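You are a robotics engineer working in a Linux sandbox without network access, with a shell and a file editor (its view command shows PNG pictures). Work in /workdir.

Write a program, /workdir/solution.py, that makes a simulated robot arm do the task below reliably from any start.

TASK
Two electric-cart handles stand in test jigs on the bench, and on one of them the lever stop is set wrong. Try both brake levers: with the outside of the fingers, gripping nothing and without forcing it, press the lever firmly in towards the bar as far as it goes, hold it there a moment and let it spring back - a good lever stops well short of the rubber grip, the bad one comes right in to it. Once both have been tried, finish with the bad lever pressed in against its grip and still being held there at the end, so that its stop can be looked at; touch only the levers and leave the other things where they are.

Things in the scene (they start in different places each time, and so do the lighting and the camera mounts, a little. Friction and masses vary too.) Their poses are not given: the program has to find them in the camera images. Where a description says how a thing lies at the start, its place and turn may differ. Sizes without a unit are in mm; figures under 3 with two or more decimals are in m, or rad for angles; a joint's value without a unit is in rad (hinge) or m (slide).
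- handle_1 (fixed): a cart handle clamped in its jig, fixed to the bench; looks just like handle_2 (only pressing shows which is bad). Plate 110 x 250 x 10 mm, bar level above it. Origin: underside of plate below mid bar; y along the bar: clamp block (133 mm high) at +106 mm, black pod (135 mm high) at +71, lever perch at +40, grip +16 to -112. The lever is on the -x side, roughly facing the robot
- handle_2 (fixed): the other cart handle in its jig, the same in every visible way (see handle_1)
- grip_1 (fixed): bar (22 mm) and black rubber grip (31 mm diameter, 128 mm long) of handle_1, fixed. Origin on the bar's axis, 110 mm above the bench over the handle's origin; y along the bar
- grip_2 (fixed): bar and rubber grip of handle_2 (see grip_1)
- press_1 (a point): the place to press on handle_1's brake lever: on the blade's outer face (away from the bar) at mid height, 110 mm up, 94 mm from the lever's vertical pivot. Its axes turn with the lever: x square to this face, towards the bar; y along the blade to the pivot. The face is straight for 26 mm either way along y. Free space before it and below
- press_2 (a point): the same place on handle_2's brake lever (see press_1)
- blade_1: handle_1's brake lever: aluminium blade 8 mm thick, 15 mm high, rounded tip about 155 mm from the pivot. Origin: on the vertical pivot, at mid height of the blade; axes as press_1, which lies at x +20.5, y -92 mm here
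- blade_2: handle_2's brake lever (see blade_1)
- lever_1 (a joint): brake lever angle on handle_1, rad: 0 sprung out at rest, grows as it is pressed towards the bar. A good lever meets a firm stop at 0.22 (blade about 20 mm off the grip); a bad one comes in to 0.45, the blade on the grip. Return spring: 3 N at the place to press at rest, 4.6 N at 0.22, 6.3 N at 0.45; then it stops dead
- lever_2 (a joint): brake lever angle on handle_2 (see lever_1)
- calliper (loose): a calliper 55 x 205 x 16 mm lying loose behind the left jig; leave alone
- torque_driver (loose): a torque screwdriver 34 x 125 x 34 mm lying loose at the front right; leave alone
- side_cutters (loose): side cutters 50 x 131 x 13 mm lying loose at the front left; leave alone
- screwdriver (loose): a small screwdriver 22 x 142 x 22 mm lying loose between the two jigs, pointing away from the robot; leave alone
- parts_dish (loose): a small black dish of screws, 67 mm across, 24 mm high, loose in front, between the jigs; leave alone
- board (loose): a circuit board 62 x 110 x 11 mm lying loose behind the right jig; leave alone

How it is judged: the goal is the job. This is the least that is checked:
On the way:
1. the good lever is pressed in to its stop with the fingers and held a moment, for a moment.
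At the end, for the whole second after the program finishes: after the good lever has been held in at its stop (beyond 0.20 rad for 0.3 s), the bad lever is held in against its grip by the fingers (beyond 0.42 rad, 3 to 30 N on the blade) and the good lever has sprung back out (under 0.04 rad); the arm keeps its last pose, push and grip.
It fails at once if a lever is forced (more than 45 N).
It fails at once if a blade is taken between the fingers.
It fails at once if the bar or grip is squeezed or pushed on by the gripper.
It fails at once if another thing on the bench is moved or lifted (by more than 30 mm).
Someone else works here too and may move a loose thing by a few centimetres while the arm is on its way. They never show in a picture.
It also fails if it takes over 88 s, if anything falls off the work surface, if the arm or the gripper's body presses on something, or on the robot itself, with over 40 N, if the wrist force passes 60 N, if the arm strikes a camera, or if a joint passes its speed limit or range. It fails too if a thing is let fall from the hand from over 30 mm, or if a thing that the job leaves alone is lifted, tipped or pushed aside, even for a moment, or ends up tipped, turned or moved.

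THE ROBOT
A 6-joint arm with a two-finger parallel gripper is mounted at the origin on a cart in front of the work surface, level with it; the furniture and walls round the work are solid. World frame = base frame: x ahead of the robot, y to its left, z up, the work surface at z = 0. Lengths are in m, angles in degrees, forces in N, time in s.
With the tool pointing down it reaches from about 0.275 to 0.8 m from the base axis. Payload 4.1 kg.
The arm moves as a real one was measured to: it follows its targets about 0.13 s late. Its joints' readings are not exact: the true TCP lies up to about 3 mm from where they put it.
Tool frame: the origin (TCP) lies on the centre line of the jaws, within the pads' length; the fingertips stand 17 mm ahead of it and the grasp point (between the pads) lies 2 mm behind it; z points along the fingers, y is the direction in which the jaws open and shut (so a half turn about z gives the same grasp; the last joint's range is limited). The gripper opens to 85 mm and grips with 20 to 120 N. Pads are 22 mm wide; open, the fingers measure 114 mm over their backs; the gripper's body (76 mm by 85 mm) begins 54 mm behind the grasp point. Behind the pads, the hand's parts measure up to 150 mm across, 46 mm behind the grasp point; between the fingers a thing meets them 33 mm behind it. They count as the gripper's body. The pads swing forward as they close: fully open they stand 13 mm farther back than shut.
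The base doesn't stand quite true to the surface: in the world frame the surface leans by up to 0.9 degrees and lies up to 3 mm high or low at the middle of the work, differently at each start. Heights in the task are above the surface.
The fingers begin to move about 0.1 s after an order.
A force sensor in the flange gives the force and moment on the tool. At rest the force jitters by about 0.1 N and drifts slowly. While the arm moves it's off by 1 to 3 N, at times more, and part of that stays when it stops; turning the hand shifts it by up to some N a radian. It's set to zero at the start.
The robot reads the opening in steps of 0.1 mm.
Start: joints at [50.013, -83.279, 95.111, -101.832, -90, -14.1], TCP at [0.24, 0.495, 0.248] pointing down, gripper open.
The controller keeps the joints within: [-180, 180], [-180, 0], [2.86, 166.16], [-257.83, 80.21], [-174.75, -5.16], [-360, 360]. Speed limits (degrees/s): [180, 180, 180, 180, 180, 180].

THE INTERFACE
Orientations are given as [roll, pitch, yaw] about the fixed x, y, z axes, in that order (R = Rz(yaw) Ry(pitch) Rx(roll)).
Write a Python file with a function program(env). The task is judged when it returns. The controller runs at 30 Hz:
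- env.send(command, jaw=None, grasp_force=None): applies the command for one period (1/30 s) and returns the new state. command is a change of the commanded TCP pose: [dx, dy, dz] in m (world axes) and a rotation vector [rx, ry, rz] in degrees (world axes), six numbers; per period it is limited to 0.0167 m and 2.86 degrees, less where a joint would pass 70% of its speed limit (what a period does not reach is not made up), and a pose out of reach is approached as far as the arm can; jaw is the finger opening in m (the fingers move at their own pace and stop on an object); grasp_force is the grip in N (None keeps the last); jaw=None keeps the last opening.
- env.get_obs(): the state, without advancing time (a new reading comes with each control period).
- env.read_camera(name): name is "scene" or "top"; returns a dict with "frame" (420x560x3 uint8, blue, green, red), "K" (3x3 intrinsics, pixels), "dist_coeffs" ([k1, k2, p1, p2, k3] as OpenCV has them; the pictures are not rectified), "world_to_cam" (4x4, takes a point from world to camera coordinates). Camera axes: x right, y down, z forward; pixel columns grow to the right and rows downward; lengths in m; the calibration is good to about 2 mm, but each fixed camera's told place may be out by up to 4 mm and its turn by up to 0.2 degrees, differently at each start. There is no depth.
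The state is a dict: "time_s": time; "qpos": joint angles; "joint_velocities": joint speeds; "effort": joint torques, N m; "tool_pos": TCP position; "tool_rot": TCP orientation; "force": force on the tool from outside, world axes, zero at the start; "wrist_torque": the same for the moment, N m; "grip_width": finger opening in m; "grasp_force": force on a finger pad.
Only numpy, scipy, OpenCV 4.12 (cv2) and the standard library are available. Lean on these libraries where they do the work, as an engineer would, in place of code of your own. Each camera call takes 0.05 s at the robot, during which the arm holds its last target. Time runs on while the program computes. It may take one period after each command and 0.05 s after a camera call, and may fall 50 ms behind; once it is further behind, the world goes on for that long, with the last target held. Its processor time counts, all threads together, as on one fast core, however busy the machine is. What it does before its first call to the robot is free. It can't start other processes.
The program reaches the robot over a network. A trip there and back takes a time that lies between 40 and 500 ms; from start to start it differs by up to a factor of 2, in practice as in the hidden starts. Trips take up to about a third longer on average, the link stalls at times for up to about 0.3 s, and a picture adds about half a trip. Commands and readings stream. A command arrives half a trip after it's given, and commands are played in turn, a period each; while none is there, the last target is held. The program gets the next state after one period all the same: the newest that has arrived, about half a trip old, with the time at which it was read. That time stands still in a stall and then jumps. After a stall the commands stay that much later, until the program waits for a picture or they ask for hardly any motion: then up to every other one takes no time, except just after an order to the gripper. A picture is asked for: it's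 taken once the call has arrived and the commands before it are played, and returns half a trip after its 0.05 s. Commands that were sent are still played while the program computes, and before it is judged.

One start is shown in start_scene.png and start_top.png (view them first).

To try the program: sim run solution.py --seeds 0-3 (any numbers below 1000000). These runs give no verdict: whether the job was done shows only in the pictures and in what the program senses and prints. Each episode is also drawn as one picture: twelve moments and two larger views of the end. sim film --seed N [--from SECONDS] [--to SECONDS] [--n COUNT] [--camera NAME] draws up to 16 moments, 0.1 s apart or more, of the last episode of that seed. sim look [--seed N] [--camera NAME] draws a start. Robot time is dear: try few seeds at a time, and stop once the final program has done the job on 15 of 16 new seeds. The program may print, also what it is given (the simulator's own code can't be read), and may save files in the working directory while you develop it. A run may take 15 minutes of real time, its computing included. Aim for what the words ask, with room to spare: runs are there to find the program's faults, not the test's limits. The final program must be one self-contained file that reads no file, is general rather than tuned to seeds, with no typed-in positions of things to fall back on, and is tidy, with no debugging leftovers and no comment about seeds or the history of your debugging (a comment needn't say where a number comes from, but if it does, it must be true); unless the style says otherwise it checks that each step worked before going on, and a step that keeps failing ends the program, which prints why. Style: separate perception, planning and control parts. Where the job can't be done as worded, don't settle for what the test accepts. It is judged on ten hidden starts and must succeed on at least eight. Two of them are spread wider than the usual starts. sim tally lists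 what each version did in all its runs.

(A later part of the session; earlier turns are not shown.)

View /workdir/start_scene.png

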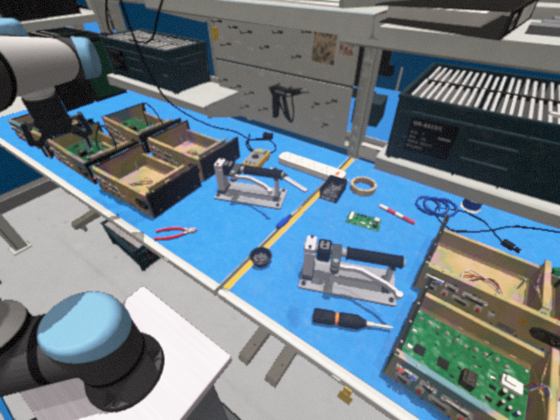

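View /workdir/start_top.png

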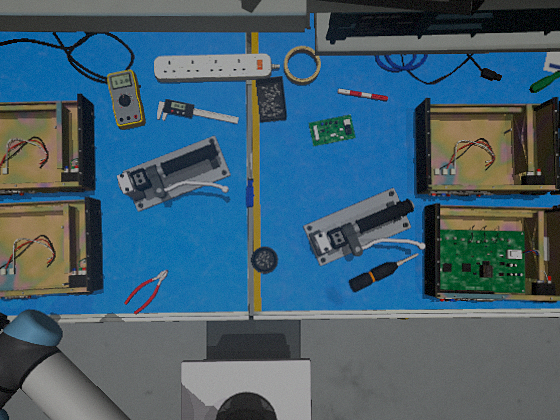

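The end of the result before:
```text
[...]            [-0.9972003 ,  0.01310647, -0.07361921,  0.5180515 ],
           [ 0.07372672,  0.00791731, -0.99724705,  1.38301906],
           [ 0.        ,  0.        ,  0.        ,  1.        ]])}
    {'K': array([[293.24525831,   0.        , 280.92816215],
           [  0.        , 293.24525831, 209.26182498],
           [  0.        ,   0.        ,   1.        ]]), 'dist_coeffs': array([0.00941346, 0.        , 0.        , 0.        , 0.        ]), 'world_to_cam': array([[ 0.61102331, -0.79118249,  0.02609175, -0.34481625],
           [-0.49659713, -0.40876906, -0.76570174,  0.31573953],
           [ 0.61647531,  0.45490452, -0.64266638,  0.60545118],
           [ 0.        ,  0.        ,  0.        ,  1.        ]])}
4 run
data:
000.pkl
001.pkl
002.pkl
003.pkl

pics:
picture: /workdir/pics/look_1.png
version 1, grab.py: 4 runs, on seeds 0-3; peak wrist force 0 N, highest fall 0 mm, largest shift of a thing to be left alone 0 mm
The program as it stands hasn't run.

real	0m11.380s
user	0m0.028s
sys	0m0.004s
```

```bash
cd /workdir; cat > v.py <<'E'
import pickle,cv2,numpy as np
T=[];S=[]
for k in range(4):
    d=pickle.load(open('data/%03d.pkl'%k,'rb'))
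    T.append(cv2.resize(d['top'][0]['frame'][100:320,80:460],None,fx=2.5,fy=2.5,interpolation=cv2.INTER_CUBIC))
    S.append(cv2.resize(d['scene'][0]['frame'][130:350,150:450],None,fx=3,fy=3,interpolation=cv2.INTER_CUBIC))
    a=d['top'][0]['frame'].astype(float)-d['top'][1]['frame'];print(a.std())
g=lambda L:np.vstack([np.hstack(L[:2]),np.hstack(L[2:])])
cv2.imwrite('t.png',g(T));cv2.imwrite('s.png',g(S))
E
python v.py; ls pics
```

View /workdir/t.png

View /workdir/s.png

```text
5.1973461039153435
5.110025424328736
5.1546420283171095
5.1019501002509315
look_1.png
```

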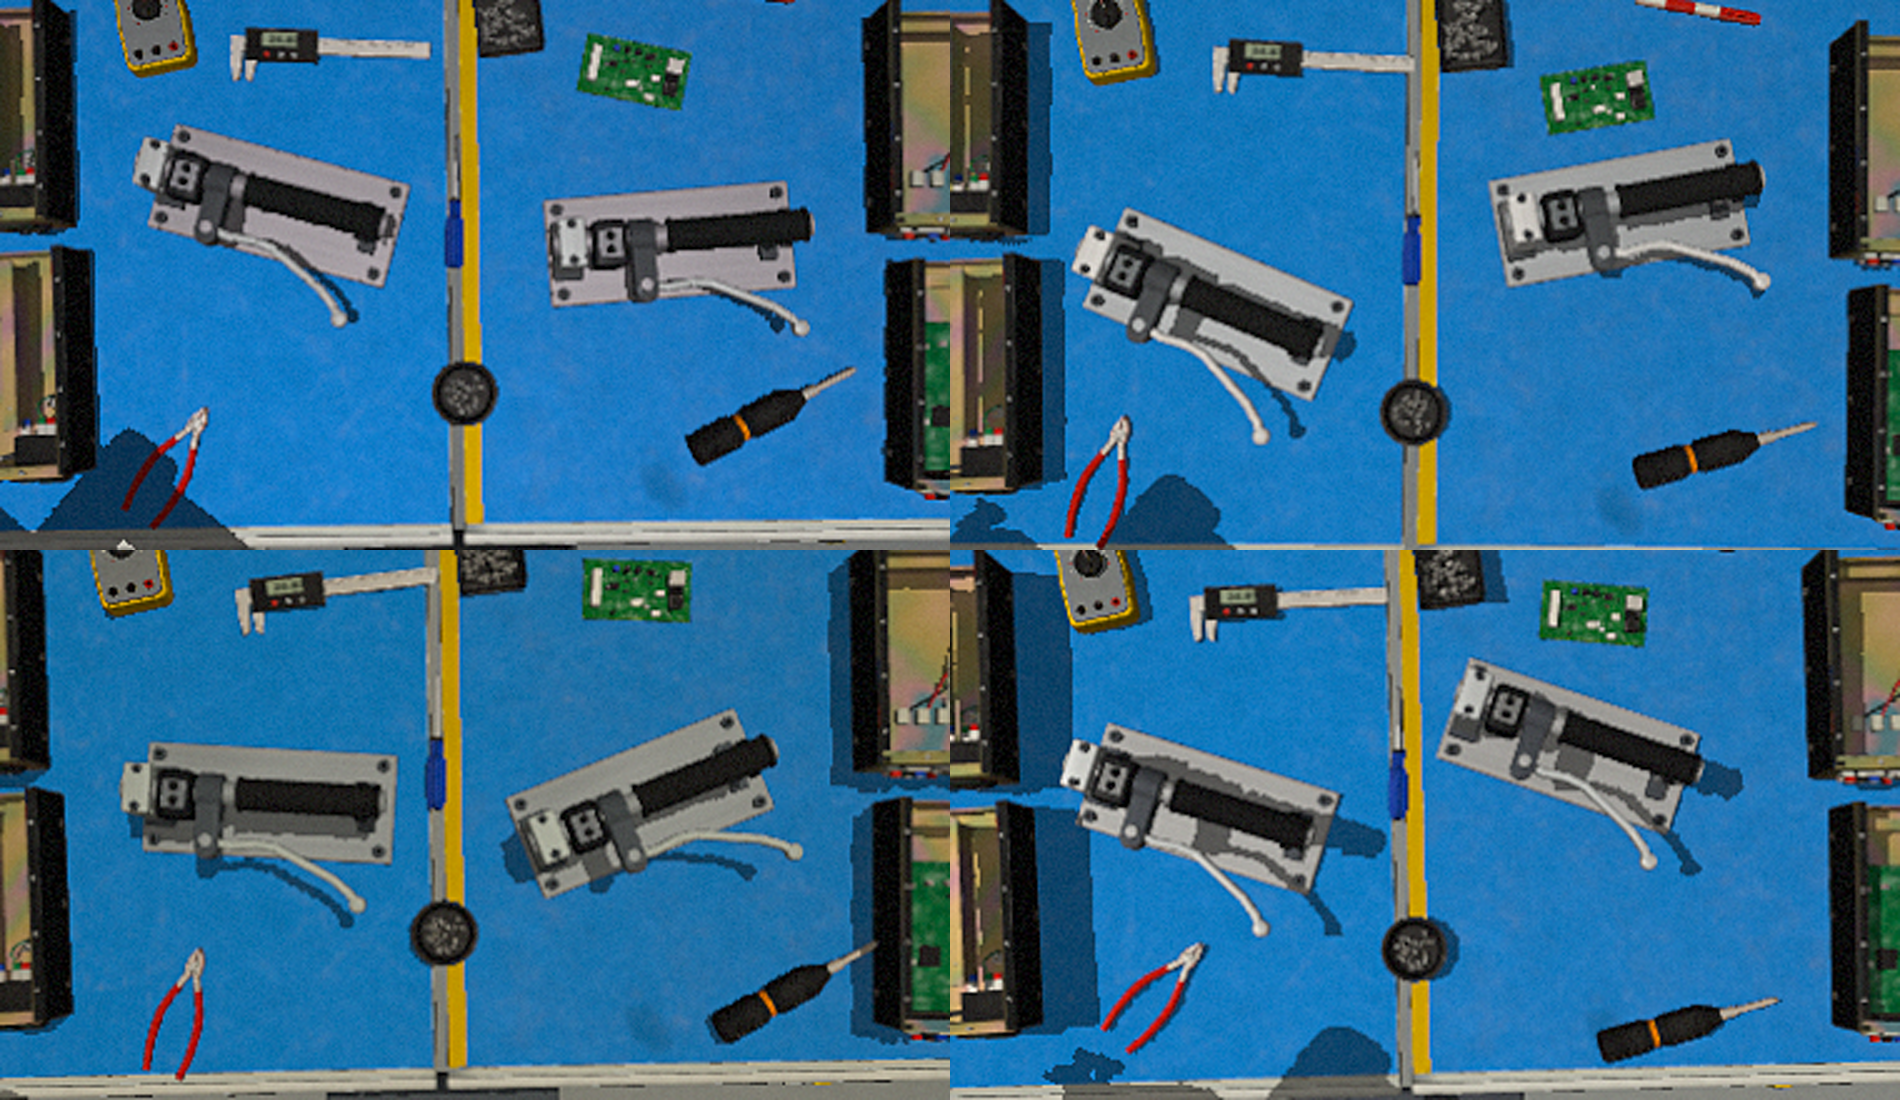

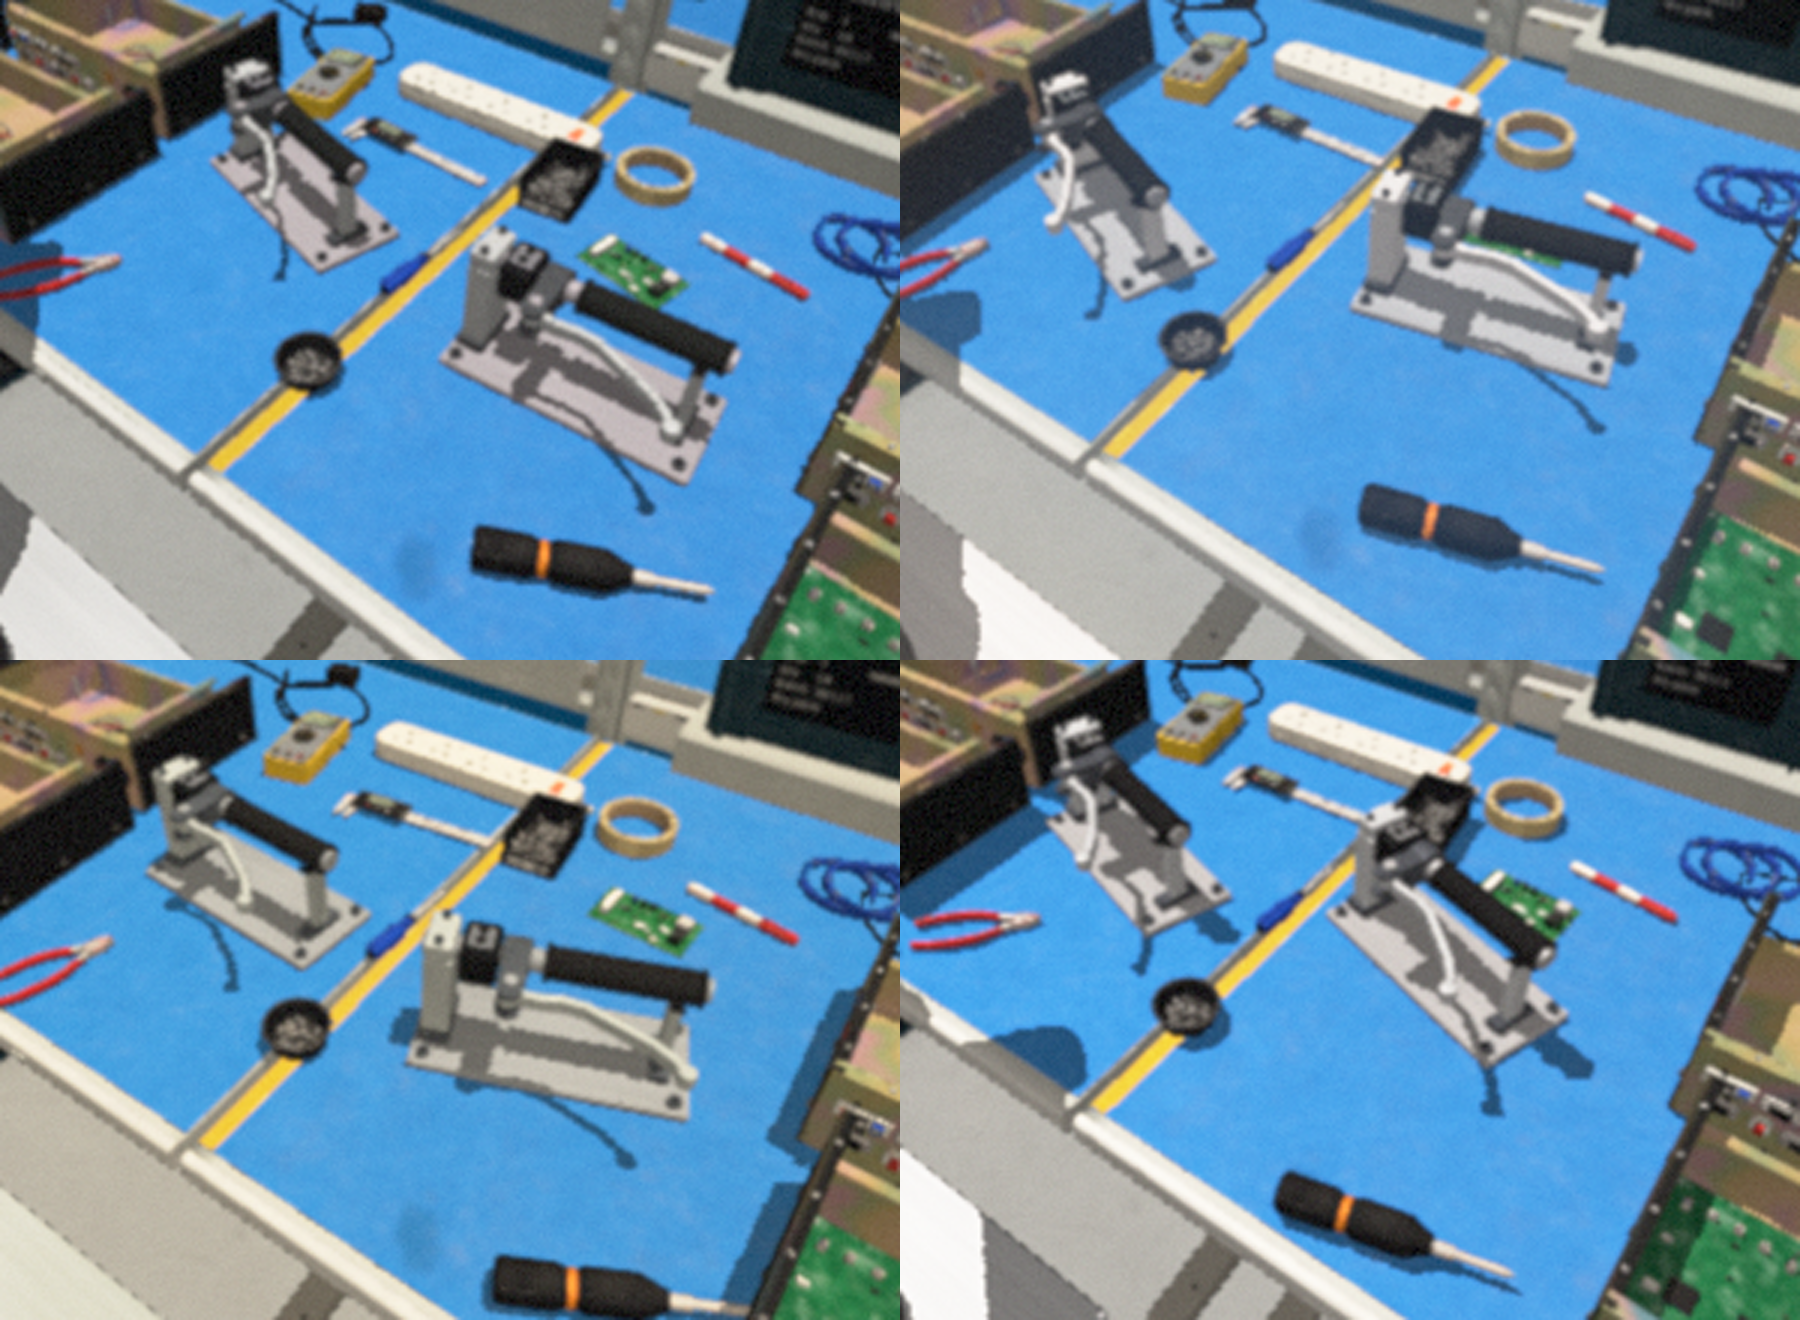

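```bash
cd /workdir; cat > p0.py <<'E'
import pickle,cv2,numpy as np
from scipy.optimize import minimize
from scipy.ndimage import map_coordinates
def proj(c,P):
    T=c['world_to_cam'];Q=P@T[:3,:3].T+T[:3,3];u=Q[...,:2]/Q[...,2:]
    u=u*(1+c['dist_coeffs'][0]*(u**2).sum(-1,keepdims=True))
    return u*c['K'][0,0]+c['K'][:2,2]
def rect(c,img,pose,xs,ys,z):
    X,Y=np.meshgrid(xs,ys,indexing='ij');co,s=np.cos(pose[2]),np.sin(pose[2])
    P=np.stack([pose[0]+co*X-s*Y,pose[1]+s*X+co*Y,X*0+z],-1)
    uv=proj(c,P).astype(np.float32)
    return cv2.remap(img,uv[...,0],uv[...,1],cv2.INTER_CUBIC)
out=[];poses=[]
for k in range(4):
    d=pickle.load(open('data/%03d.pkl'%k,'rb'));c=d['top'][0]
    img=np.mean([f['frame'] for f in d['top']],0).astype(np.float32)
    v=img.max(2)
    xs=np.arange(.3,.8,.002);ys=np.arange(-.45,.45,.002)
    R=rect(c,v,(0,0,0),xs,ys,.11);D=(R<55).astype(np.float32)
    best=[]
    for a in np.radians(np.arange(-50,51,3)):
        X,Y=np.meshgrid(np.arange(-40,41)*.002,np.arange(-40,41)*.002,indexing='ij')
        x=np.cos(a)*X+np.sin(a)*Y;y=-np.sin(a)*X+np.cos(a)*Y
        i=(abs(x)<.014)&(abs(y)<.062);o=(abs(x)>.018)&(abs(x)<.03)&(abs(y)<.062)
        best.append(cv2.filter2D(D,-1,(i/i.sum()-o/o.sum()).astype(np.float32)))
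    B=np.array(best)
    for n in range(2):
        a,i,j=np.unravel_index(B.argmax(),B.shape);sc=B.max();B[:,max(0,i-40):i+40,max(0,j-40):j+40]=0
        a=np.radians(-50+3*a);p=np.array([xs[i]-np.sin(a)*.048,ys[j]+np.cos(a)*.048,a])
        def cost(p):
            gx=np.linspace(-.025,.025,51);gy=np.linspace(-.12,.024,145)
            X,Y=np.meshgrid(gx,gy,indexing='ij');co,s=np.cos(p[2]),np.sin(p[2])
            uv=proj(c,np.stack([p[0]+co*X-s*Y,p[1]+s*X+co*Y,X*0+.11],-1))
            r=map_coordinates(np.clip(v,35,70),[uv[...,1],uv[...,0]],order=1)
            m=(abs(X)<.0156)&(Y<.016)&(Y>-.112)
            return r[m].mean()-r[~m].mean()
        p=minimize(cost,p,method='Nelder-Mead',options=dict(initial_simplex=np.vstack([p,p+np.diag([.003,.003,.03])]),xatol=1e-5)).x
        print(k,round(sc,2),p,np.degrees(p[2]));poses.append((k,p))
        out.append(rect(c,img,p,np.arange(.08,-.14,-.00025),np.arange(.15,-.16,-.00025),.11))
pickle.dump(poses,open('poses.pkl','wb'))
m=np.median(out,0).clip(0,255).astype(np.uint8).copy()
for x in range(-140,81,20):
    r=int((80-x)*4);cv2.line(m,(0,r),(1240,r),(0,0,255),1);cv2.putText(m,str(x),(0,r),0,.5,(0,255,255))
for y in range(-160,151,20):
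    r=int((150-y)*4);cv2.line(m,(r,0),(r,880),(0,0,255),1);cv2.putText(m,str(y),(r,15),0,.5,(0,255,255))
cv2.imwrite('m.png',m)
o=[cv2.resize(x,None,fx=.4,fy=.4) for x in out]
cv2.imwrite('t.png',np.vstack([np.hstack(o[:4]),np.hstack(o[4:])]))
E
python p0.py
```

View /workdir/m.png

View /workdir/t.png

```text
0 0.98 [ 0.59396933  0.1608154  -0.27176757] -15.571134872439684
0 0.97 [ 0.54955506 -0.23848134  0.06304839] 3.6124068660246564
1 0.99 [ 0.51314779  0.180838   -0.38413763] -22.009465217292863
1 0.95 [ 0.60708335 -0.22764947  0.17655515] 10.115864881557691
2 0.98 [ 0.53063561 -0.21629617  0.36220214] 20.752653713708252
2 0.97 [ 0.53696542  0.15693369 -0.07032995] -4.029609131888051
3 0.99 [ 0.54871736  0.18114438 -0.31913767] -18.285241368402236
3 0.97 [ 0.6023245  -0.19215639 -0.36867914] -21.123758755610655
[ WARN:0@2.481] global loadsave.cpp:1063 imwrite_ Unsupported depth image for selected encoder is fallbacked to CV_8U.
```

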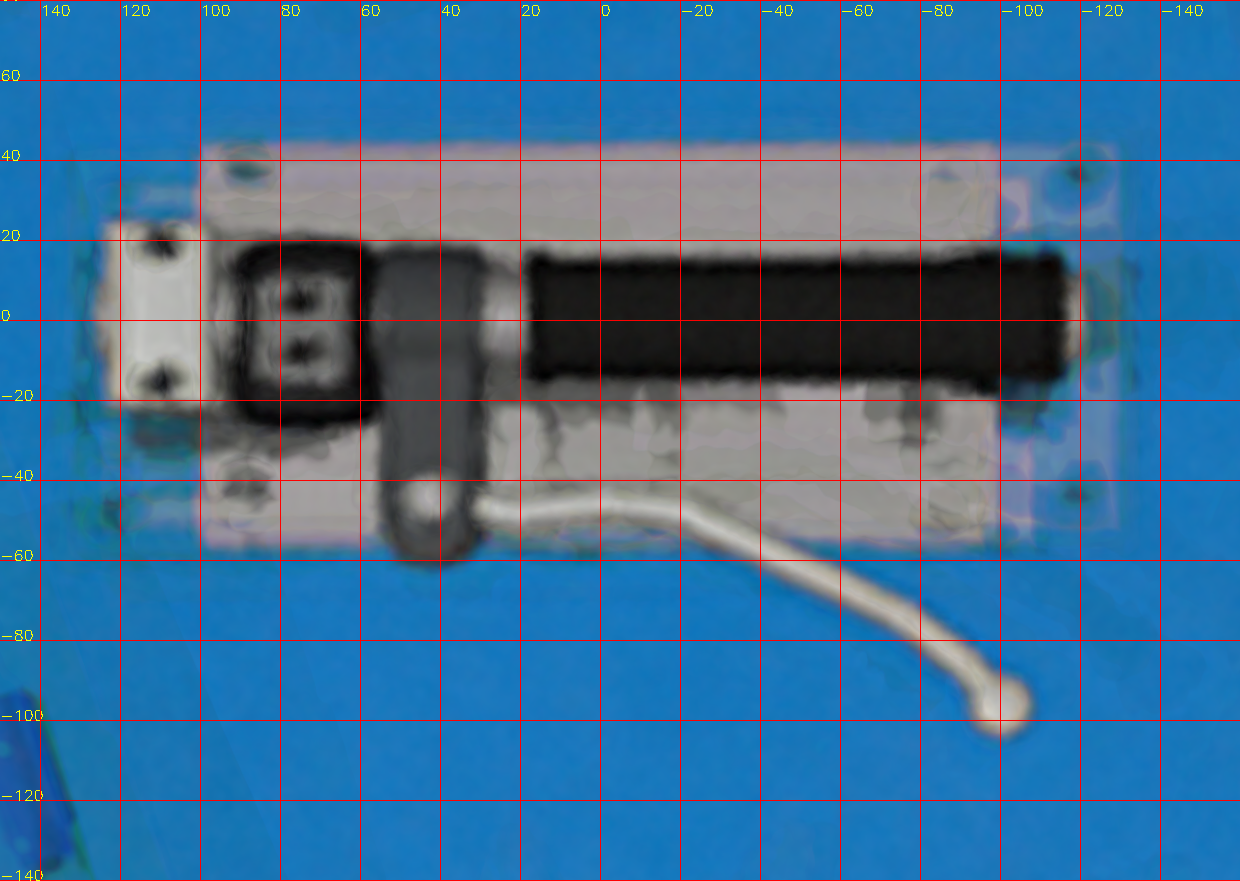

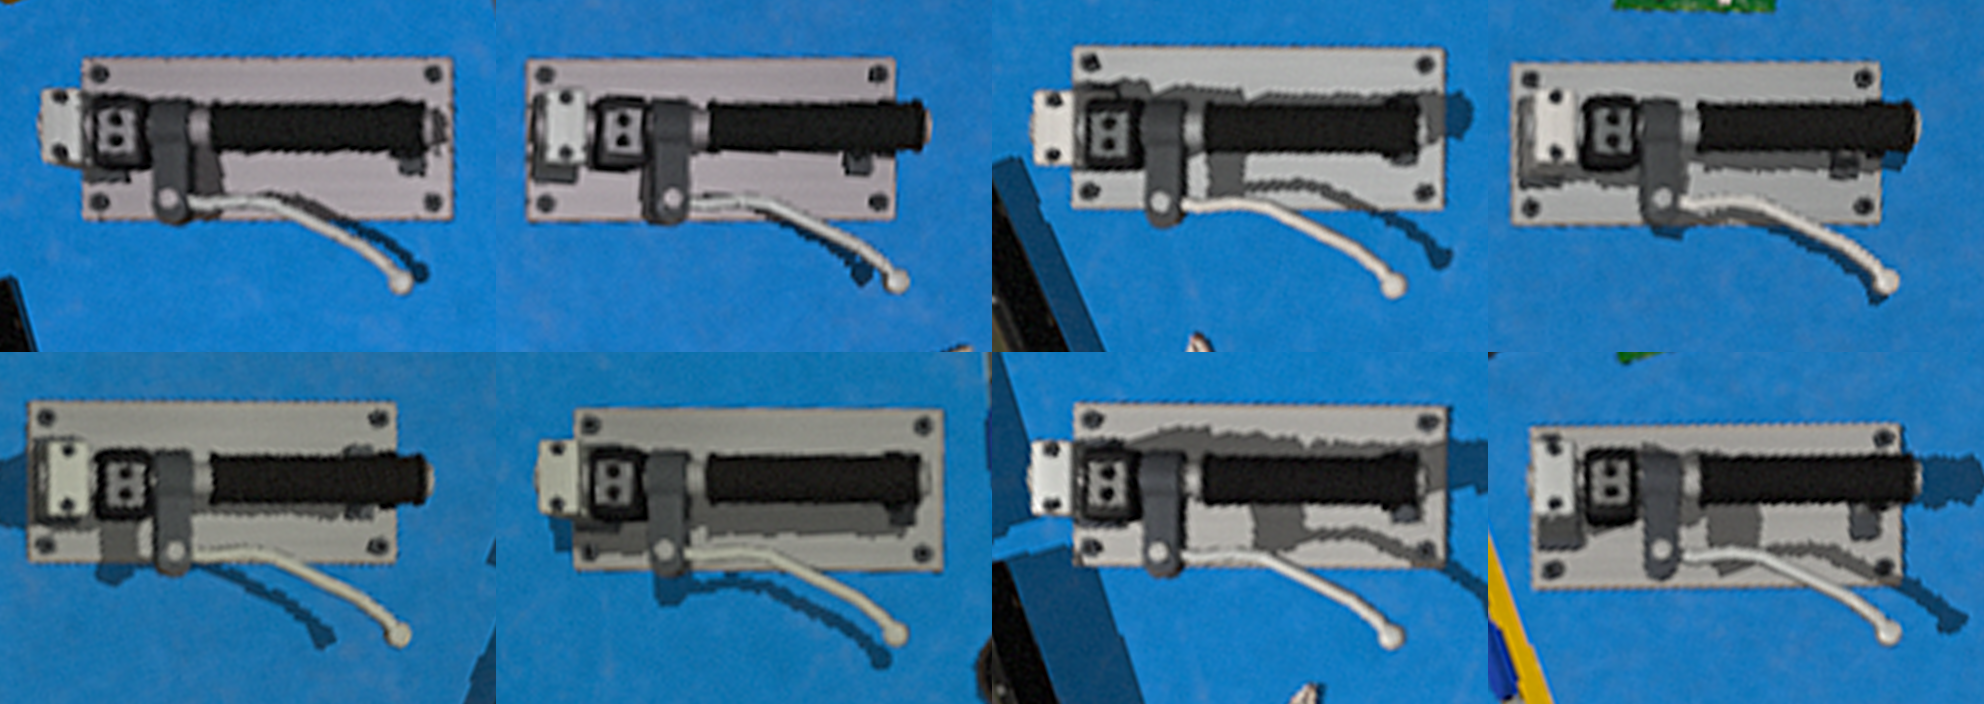

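```bash
cd /workdir; cat > base.py <<'E'
"""Try the brake levers of two cart handles and end holding the bad one in.

The handles are found in the top camera. Each lever is pushed along its arc with
the back of one finger of the shut gripper until the wrist feels its stop; the
travel up to that stop tells the good lever from the bad one.
Lengths are in m, angles in rad, forces in N.
"""
from dataclasses import dataclass

import cv2
import numpy as np
from scipy.ndimage import map_coordinates
from scipy.optimize import minimize
from scipy.spatial.transform import Rotation

# A handle in its own frame: y along the bar, the lever on the -x side.
BAR_HEIGHT = 0.110
GRIP_RADIUS = 0.0155
GRIP_SPAN = (-0.112, 0.016)
PIVOT = np.array([-0.044, 0.040])
BLADE_REST_TURN = -0.45                  # of the blade's axes, with the lever sprung out
PRESS_POINT = np.array([0.0205, -0.092])  # in the blade's frame
BLADE_THICKNESS = 0.008
LEVER_ARM = -PRESS_POINT[1]
GOOD_TRAVEL = 0.22 * LEVER_ARM
BAD_TRAVEL = 0.45 * LEVER_ARM


class StepFailed(Exception):
    """A step did not work; the message says why."""


def turn(angle):
    """Plane rotation matrix."""
    c, s = np.cos(angle), np.sin(angle)
    return np.array([[c, -s], [s, c]])


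def grid(xs, ys):
    """All (x, y) pairs, as an array of shape (len(xs), len(ys), 2)."""
    return np.stack(np.meshgrid(xs, ys, indexing="ij"), axis=-1)


# ---------------------------------------------------------------- perception

SEARCH_X = (0.30, 0.82)
SEARCH_Y = (-0.48, 0.48)
SEARCH_TURNS = np.radians(np.arange(-69, 70, 3))
CELL = 0.002
MIN_GRIP_SCORE = 0.6
MIN_BLADE_SCORE = 0.15


@dataclass
class Handle:
    """Place and turn of a handle on the bench."""
    origin: np.ndarray
    yaw: float

    def to_world(self, points):
        return self.origin + points @ turn(self.yaw).T


class TopView:
    """The mean of a few top pictures, sampled in the level plane of the bars."""

    def __init__(self, env, count=3):
        shots = [env.read_camera("top") for _ in range(count)]
        self.camera = shots[0]
        image = np.mean([shot["frame"] for shot in shots], axis=0)
        brightness = image.max(axis=2)
        bench = np.median(self.sample(brightness, grid(np.linspace(*SEARCH_X, 30),
                                                       np.linspace(*SEARCH_Y, 50))))
        self.blackness = np.clip((0.38 - brightness / bench) / 0.16, 0.0, 1.0)
        self.whiteness = image.min(axis=2) / bench

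    def sample(self, channel, points):
        """Values of an image channel at world points (x, y) at bar height."""
        flat = points.reshape(-1, 2)
        world = np.column_stack([flat, np.full(len(flat), BAR_HEIGHT)])
        pose = np.asarray(self.camera["world_to_cam"])
        pixels = cv2.projectPoints(world, cv2.Rodrigues(pose[:3, :3])[0], pose[:3, 3].copy(),
                                   np.asarray(self.camera["K"]),
                                   np.asarray(self.camera["dist_coeffs"]))[0][:, 0]
        values = map_coordinates(channel, pixels[:, ::-1].T, order=1, mode="nearest")
        return values.reshape(points.shape[:-1])


def grip_candidates(view, count=6):
    """Rough poses of black bars of the grip's size with lighter flanks, best first."""
    cells = grid(np.arange(*SEARCH_X, CELL), np.arange(*SEARCH_Y, CELL))
    black = view.sample(view.blackness, cells).astype(np.float32)
    window = np.arange(-40, 41) * CELL
    scores = []
    for yaw in SEARCH_TURNS:
        across, along = np.moveaxis(np.abs(grid(window, window) @ turn(yaw)), -1, 0)
        level = along < np.ptp(GRIP_SPAN) / 2
        grip = level & (across < GRIP_RADIUS - CELL)
        flanks = level & (across > GRIP_RADIUS + CELL) & (across < 2 * GRIP_RADIUS)
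        kernel = grip / grip.sum() - flanks / flanks.sum()
        scores.append(cv2.filter2D(black, -1, kernel.astype(np.float32)))
    best, best_turn = np.max(scores, axis=0), np.argmax(scores, axis=0)
    for _ in range(count):
        peak = np.unravel_index(best.argmax(), best.shape)
        if best[peak] < MIN_GRIP_SCORE:
            return
        yaw = SEARCH_TURNS[best_turn[peak]]
        yield Handle(cells[peak] - turn(yaw) @ [0.0, np.mean(GRIP_SPAN)], yaw)
        best[np.linalg.norm(cells - cells[peak], axis=-1) < 0.09] = 0.0


def blade_score(view, handle):
    """How much whiter the straight part of the sprung-out blade is than its flanks."""
    offsets = BLADE_THICKNESS * np.array([-0.6, 0.5, 1.6])
    strips = PRESS_POINT + grid(offsets, np.linspace(-0.024, 0.024, 25))
    points = handle.to_world(PIVOT + strips @ turn(BLADE_REST_TURN).T)
    outside, blade, inside = view.sample(view.whiteness, points).mean(axis=1)
    return blade - (outside + inside) / 2


def refine(view, rough):
    """Fit the outlines of grip and blade to a fraction of a pixel."""
    margin = 0.008
    points = grid(np.arange(-GRIP_RADIUS - margin, GRIP_RADIUS + margin, 0.001) + 0.0005,
                  np.arange(GRIP_SPAN[0] - margin, GRIP_SPAN[1] + margin, 0.002) + 0.001)
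    on_grip = ((np.abs(points[..., 0]) < GRIP_RADIUS)
               & (points[..., 1] > GRIP_SPAN[0]) & (points[..., 1] < GRIP_SPAN[1]))

    def cost(pose):
        handle = Handle(pose[:2], pose[2])
        black = view.sample(view.blackness, handle.to_world(points))
        return black[~on_grip].mean() - black[on_grip].mean() - 0.3 * blade_score(view, handle)

    start = np.append(rough.origin, rough.yaw)
    simplex = np.vstack([start, start + np.diag([0.003, 0.003, 0.03])])
    pose = minimize(cost, start, method="Nelder-Mead",
                    options={"initial_simplex": simplex, "xatol": 1e-4, "fatol": 1e-3}).x
    return Handle(pose[:2], pose[2])


def find_handles(env, attempts=3):
    """The two handles, the left one first."""
    for _ in range(attempts):
        view = TopView(env)
        handles = []
        for rough in grip_candidates(view):
            handle = refine(view, rough)
            if blade_score(view, handle) > MIN_BLADE_SCORE:
                handles.append(handle)
            if len(handles) == 2:
                return sorted(handles, key=lambda found: -found.origin[1])
    raise StepFailed(f"the top camera shows {len(handles)} handle(s) instead of two")


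# ------------------------------------------------------------------ planning

FINGERTIP = 0.017          # ahead of the TCP
FINGER_BACK = 0.008        # from the centre line of the shut jaws, near the tips
PRESS_HEIGHT = BAR_HEIGHT - 0.011 + FINGERTIP
CLEAR_HEIGHT = 0.200


def press_pose(handle, travel, height=PRESS_HEIGHT):
    """Tool pose (x, y, z, heading) with a finger's back flat on the place to press.

    travel runs along the lever's arc from its rest; below zero the finger stands
    off square to the blade. The heading is that of the tool's y axis, the push.
    """
    blade_turn = BLADE_REST_TURN + max(travel, 0.0) / LEVER_ARM
    tool = PRESS_POINT + [min(travel, 0.0) - FINGER_BACK, 0.0]
    x, y = handle.to_world(PIVOT + turn(blade_turn) @ tool)
    return np.array([x, y, height, handle.yaw + blade_turn])
E
cat > tp.py <<'E'
import pickle,time,glob,sys,importlib
B=importlib.import_module(sys.argv[1] if len(sys.argv)>1 else 'base')
import numpy as np
class E:
    def __init__(s,d):s.d=d;s.i=0
    def read_camera(s,n):s.i+=1;return s.d[n][s.i%3]
for f in sorted(glob.glob('data/*.pkl')):
    e=E(pickle.load(open(f,'rb')));t=time.process_time();H=B.find_handles(e);t=time.process_time()-t
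    v=B.TopView(e)
    print(f,round(t,2),len(list(B.grip_candidates(v))),[(h.origin.round(4),round(np.degrees(h.yaw),1),round(B.blade_score(v,h),2)) for h in H])
E
python tp.py
cp base.py exp.py; cat >> exp.py <<'E'
import pickle,os
def program(env):
    H=find_handles(env);print(H)
    o=env.get_obs();cur=np.append(o['tool_pos'],np.radians(o['tool_rot'][2]-90));L=[]
    def send(p,tag=0,s=0):
        nonlocal cur,o
        d=p-cur;cur=p.copy();o=env.send([*d[:3],0,0,np.degrees(d[3])],jaw=0.0,grasp_force=60)
        L.append([tag,s,o['time_s'],*p,*o['tool_pos'],np.radians(o['tool_rot'][2]-90),*o['force'],*o['wrist_torque'],o['grip_width'],o['grasp_force']])
    def move(p,T):
        a=cur.copy();n=int(T*30)
        for i in range(1,n+1):u=i/n;send(a+(p-a)*u*u*(3-2*u))
    for k,h in enumerate(H):
        move(press_pose(h,-.018,.2),2.5);move(press_pose(h,-.018),1.2);move(cur,1.2)
        f0=o['force'].copy();s=-.018;tag=k+1
        F=lambda:-(o['force']-f0)[:2]@[np.cos(cur[3]),np.sin(cur[3])]
        while F()<11 and s<.055:
            s+=(.002 if s>.01 else .006)/30;send(press_pose(h,s),tag,s)
        for i in range(45):send(cur,tag,s)
        print(s,F())
        while s>-.018:
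            s-=.015/30;send(press_pose(h,s),tag,s)
        for i in range(20):send(cur,tag,s)
        move(press_pose(h,-.018,.2),1.2)
    np.save('log_%d.npy'%(H[0].origin[0]*1e4),L)
E
sim run exp.py --seeds 0-1; ls . pics; python -c "import matplotlib"
```

```text
data/000.pkl 0.5 3 [(array([0.5942, 0.1617]), np.float64(-15.8), np.float64(0.8)), (array([ 0.5496, -0.2382]), np.float64(3.3), np.float64(0.67))]
data/001.pkl 0.45 3 [(array([0.5139, 0.1824]), np.float64(-22.9), np.float64(0.82)), (array([ 0.6069, -0.2271]), np.float64(9.8), np.float64(0.67))]
data/002.pkl 0.44 3 [(array([0.537, 0.157]), np.float64(-4.2), np.float64(0.58)), (array([ 0.5305, -0.2159]), np.float64(20.5), np.float64(0.6))]
data/003.pkl 0.43 3 [(array([0.5501, 0.1842]), np.float64(-19.3), np.float64(0.76)), (array([ 0.6025, -0.1915]), np.float64(-21.3), np.float64(0.44))]
seed 0: ran (40.37 s, 0.47 s of it while the program computed)
  peaks (forces smoothed over 0.04 s; joint_speed as a share of its limit): {'wrist_N': 13.13, 'joint_speed': 0.28}
  printed:
    [Handle(origin=array([0.51387568, 0.18237364]), yaw=np.float64(-0.399463600045571)), Handle(origin=array([ 0.6069    , -0.22705094]), yaw=np.float64(0.17030131608690127))]
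    0.011533333333333328 14.226510796985334
    0.023399999999999924 10.051067528299763
seed 1: ran (52.96 s, 0.46 s of it while the program computed)
  peaks (forces smoothed over 0.04 s; joint_speed as a share of its limit): {'wrist_N': 15.63, 'joint_speed': 0.24}
  printed:
    [Handle(origin=array([0.53702099, 0.15699189]), yaw=np.float64(-0.07382155940784271)), Handle(origin=array([ 0.53053651, -0.21585305]), yaw=np.float64(0.35773327071770283))]
    0.03873333333333317 14.253566955076716
    0.01833333333333329 15.10512783330556
seed 0 drawn, picture: /workdir/pics/film_6_0.png
seed 1 drawn, picture: /workdir/pics/film_6_1.png
2 run
.:
base.py
data
exp.py
grab.py
log_5138.npy
log_5370.npy
m.png
p0.py
pics
poses.pkl
s.png
start_scene.png
start_top.png
t.png
tp.py
v.py

pics:
film_6_0.png
film_6_1.png
look_1.png
Traceback (most recent call last):
  File "<string>", line 1, in <module>
    import matplotlib
ModuleNotFoundError: No module named 'matplotlib'
```

```bash
cd /workdir; cat > plot.py <<'E'
import numpy as np,cv2,sys
rows=[]
for f in sys.argv[1:]:
    L=np.load(f);im=np.full((450,1900,3),255,np.uint8)
    h=L[:,10];n=np.c_[np.cos(h),np.sin(h)];t=np.c_[-np.sin(h),np.cos(h)]
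    F=-(L[:,11:13]*n).sum(1);Ft=(L[:,11:13]*t).sum(1);X=np.arange(len(L))*1850/len(L)+40
    for v in range(-10,35,5):cv2.line(im,(0,350-v*10),(1900,350-v*10),(220,)*3);cv2.putText(im,str(v),(0,350-v*10),0,.5,(0,0,0))
    for y,c in((Ft,(0,180,0)),(L[:,13],(255,0,0)),(F,(0,0,255)),(L[:,1]*500,(0,0,0))):
        cv2.polylines(im,[np.c_[X,350-y*10].astype(np.int32)],False,c)
    rows.append(im)
cv2.imwrite('t.png',np.vstack(rows))
E
python plot.py log_5138.npy log_5370.npy
```

View /workdir/t.png

View /workdir/pics/film_6_1.png

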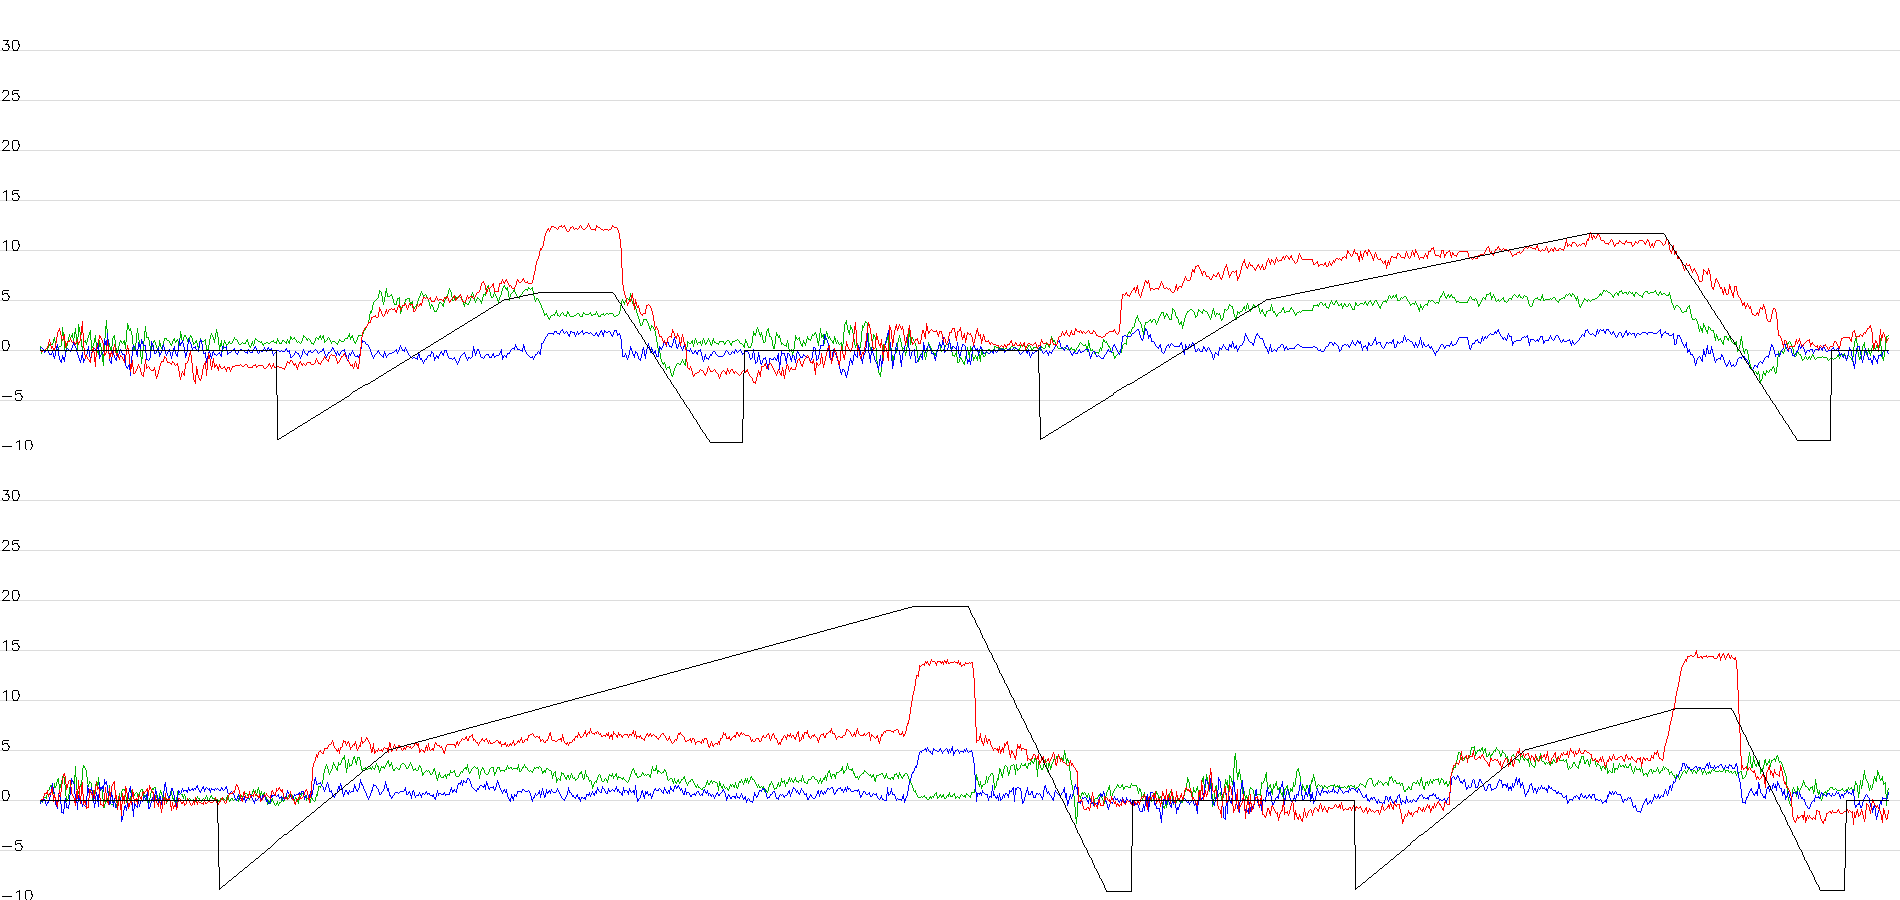

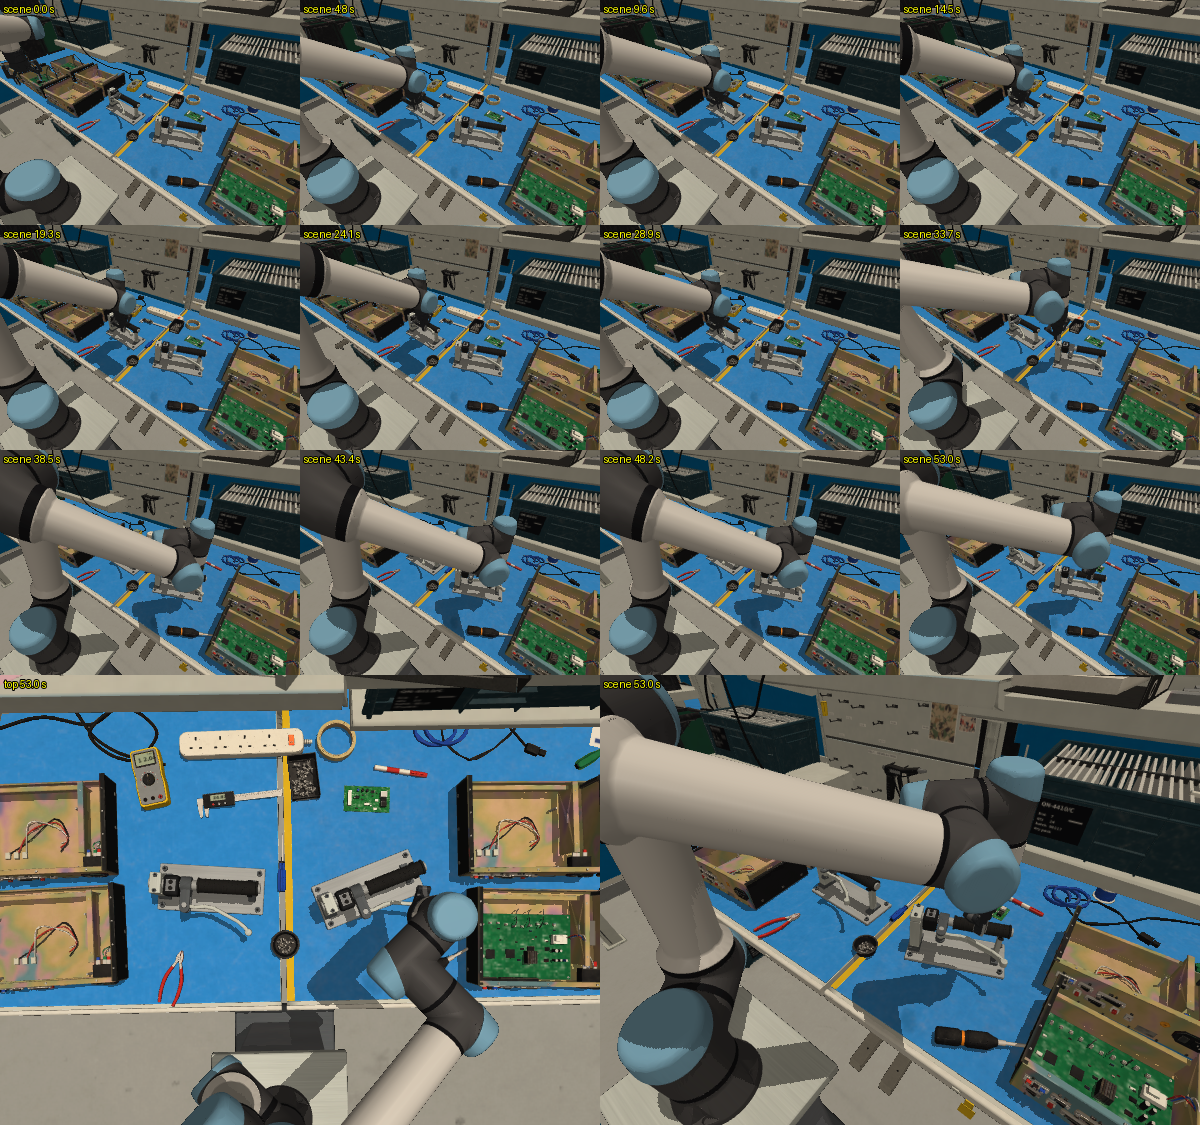

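```bash
cd /workdir; cat > an.py <<'E'
import numpy as np,base as B
np.set_printoptions(precision=2,suppress=True,linewidth=160)
for f in ('log_5138.npy','log_5370.npy'):
    L=np.load(f)
    print(f,'dt',np.unique(np.diff(L[:,2]).round(3),return_counts=True),L[-1,17:])
    for tag in (1,2):
        M=L[L[:,0]==tag];h=M[:,10];n=np.c_[np.cos(h),np.sin(h)]
        F=-(M[:,11:13]*n).sum(1);F-=F[0]
        err=((M[:,3:5]-M[:,7:9])*n).sum(1)*1e3
        i=np.argmax(F>3);k=M[:,1].argmax()
        print('tag',tag,'contact',M[i,1]*1e3-err[i],'lag',err[i-8:i].mean()/6,'stop',M[k,1]*1e3-err[k+40])
        print(np.c_[M[:,1]*1e3,M[:,1]*1e3-err,F,M[:,13],M[:,14:17]][k-14:k+18:2])
E
python an.py; sim film --seed 1 --from 26 --to 27.5 --n 2 --camera top
```

```text
log_5138.npy dt (array([0.  , 0.03, 0.2 , 0.23]), array([  11, 1129,    1,    1])) [0. 0.]
tag 1 contact -8.646802585931885 lag 0.18297274848448156 stop 10.393757330870063
[[10.6   9.48  8.69  0.02  2.23  0.51  0.1 ]
 [10.73  9.61  8.46 -0.08  2.23  0.51  0.11]
 [10.87  9.75  8.79  0.56  2.27  0.51  0.12]
 [11.    9.88  8.52 -0.43  2.28  0.51  0.1 ]
 [11.13 10.01  8.35 -0.73  2.3   0.5   0.1 ]
 [11.27 10.13  8.95 -0.95  2.37  0.64  0.11]
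 [11.4  10.19 10.39 -0.41  2.46  0.88  0.11]
 [11.53 10.24 11.87 -0.4   2.55  1.14  0.12]
 [11.53 10.31 12.26  0.75  2.61  1.38  0.13]
 [11.53 10.36 13.55  1.34  2.69  1.63  0.12]
 [11.53 10.38 13.52  1.69  2.7   1.73  0.11]
 [11.53 10.39 14.    1.5   2.7   1.76  0.11]
 [11.53 10.39 13.84  1.88  2.71  1.76  0.1 ]
 [11.53 10.39 14.07  1.51  2.72  1.77  0.12]
 [11.53 10.39 13.94  2.02  2.71  1.77  0.11]
 [11.53 10.39 13.64  1.82  2.71  1.77  0.11]]
tag 2 contact -8.958354410377872 lag 0.18333635815837787 stop 22.862891249359482
[[22.47 21.21  9.97  0.97  1.42  1.92  0.11]
 [22.6  21.34  9.94  0.48  1.41  1.92  0.11]
 [22.73 21.48 10.29  0.58  1.42  1.93  0.13]
 [22.87 21.6   9.9   0.83  1.4   1.93  0.12]
 [23.   21.74  9.99  1.29  1.41  1.93  0.13]
 [23.13 21.87 10.23  1.39  1.43  1.95  0.12]
 [23.27 22.   10.59  2.01  1.42  1.98  0.13]
 [23.4  22.14 11.37  1.52  1.45  1.99  0.12]
 [23.4  22.27 11.02  1.52  1.44  2.    0.13]
 [23.4  22.4  11.04  2.01  1.44  2.01  0.12]
 [23.4  22.53 10.75  2.01  1.45  2.01  0.13]
 [23.4  22.67 10.49  2.04  1.46  2.01  0.13]
 [23.4  22.78 10.26  2.08  1.46  2.    0.12]
 [23.4  22.83 10.33  1.8   1.46  1.99  0.12]
 [23.4  22.86 10.32  1.9   1.46  2.    0.13]
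 [23.4  22.86 10.26  1.3   1.46  1.99  0.12]]
log_5370.npy dt (array([0.03]), array([1518])) [0. 0.]
tag 1 contact -3.6354737786386275 lag 0.19962747246725762 stop 37.61212617299661
[[37.8  36.72  7.2  -0.03  0.43  1.83  0.05]
 [37.93 36.85  7.08  0.03  0.42  1.83  0.05]
 [38.07 36.98  6.63 -0.05  0.42  1.83  0.05]
 [38.2  37.11  6.42  0.52  0.42  1.84  0.05]
 [38.33 37.25  6.74  0.06  0.43  1.84  0.04]
 [38.47 37.33  7.79  1.25  0.36  2.19  0.06]
 [38.6  37.39  9.09  2.09  0.29  2.52  0.05]
 [38.73 37.45 10.83  2.8   0.24  2.85  0.04]
 [38.73 37.51 11.74  3.3   0.16  3.19  0.04]
 [38.73 37.57 12.46  4.21  0.1   3.51  0.04]
 [38.73 37.6  13.43  4.81  0.05  3.69  0.02]
 [38.73 37.61 13.68  4.96  0.05  3.75  0.03]
 [38.73 37.62 13.92  5.13  0.04  3.76  0.02]
 [38.73 37.61 13.99  5.26  0.04  3.76  0.03]
 [38.73 37.62 13.89  4.86  0.04  3.78  0.03]
 [38.73 37.62 13.92  4.57  0.04  3.77  0.03]]
tag 2 contact -3.4603059975791384 lag 0.1996440330116871 stop 17.139505739219114
[[17.4  16.53  5.17  0.11  0.21  1.44  0.03]
 [17.53 16.65  4.94  0.32  0.2   1.48  0.02]
 [17.67 16.73  6.3   0.75  0.15  1.79  0.03]
 [17.8  16.78  7.32  0.41  0.11  2.04  0.04]
 [17.93 16.84  8.31  1.22  0.08  2.29  0.04]
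 [18.07 16.9   9.09  0.96  0.04  2.57  0.05]
 [18.2  16.95 10.19  1.79  0.    2.85  0.05]
 [18.33 17.01 11.69  2.31 -0.02  3.1   0.05]
 [18.33 17.06 13.12  2.74 -0.05  3.39  0.04]
 [18.33 17.1  14.08  2.94 -0.08  3.65  0.06]
 [18.33 17.13 14.79  3.67 -0.09  3.79  0.06]
 [18.33 17.14 14.85  3.52 -0.08  3.84  0.06]
 [18.33 17.14 15.35  3.21 -0.08  3.84  0.07]
 [18.33 17.15 15.46  3.09 -0.08  3.85  0.07]
 [18.33 17.15 15.38  3.17 -0.08  3.85  0.06]
 [18.33 17.15 15.93  3.32 -0.08  3.85  0.08]]
picture: /workdir/pics/part_0_1.png
```

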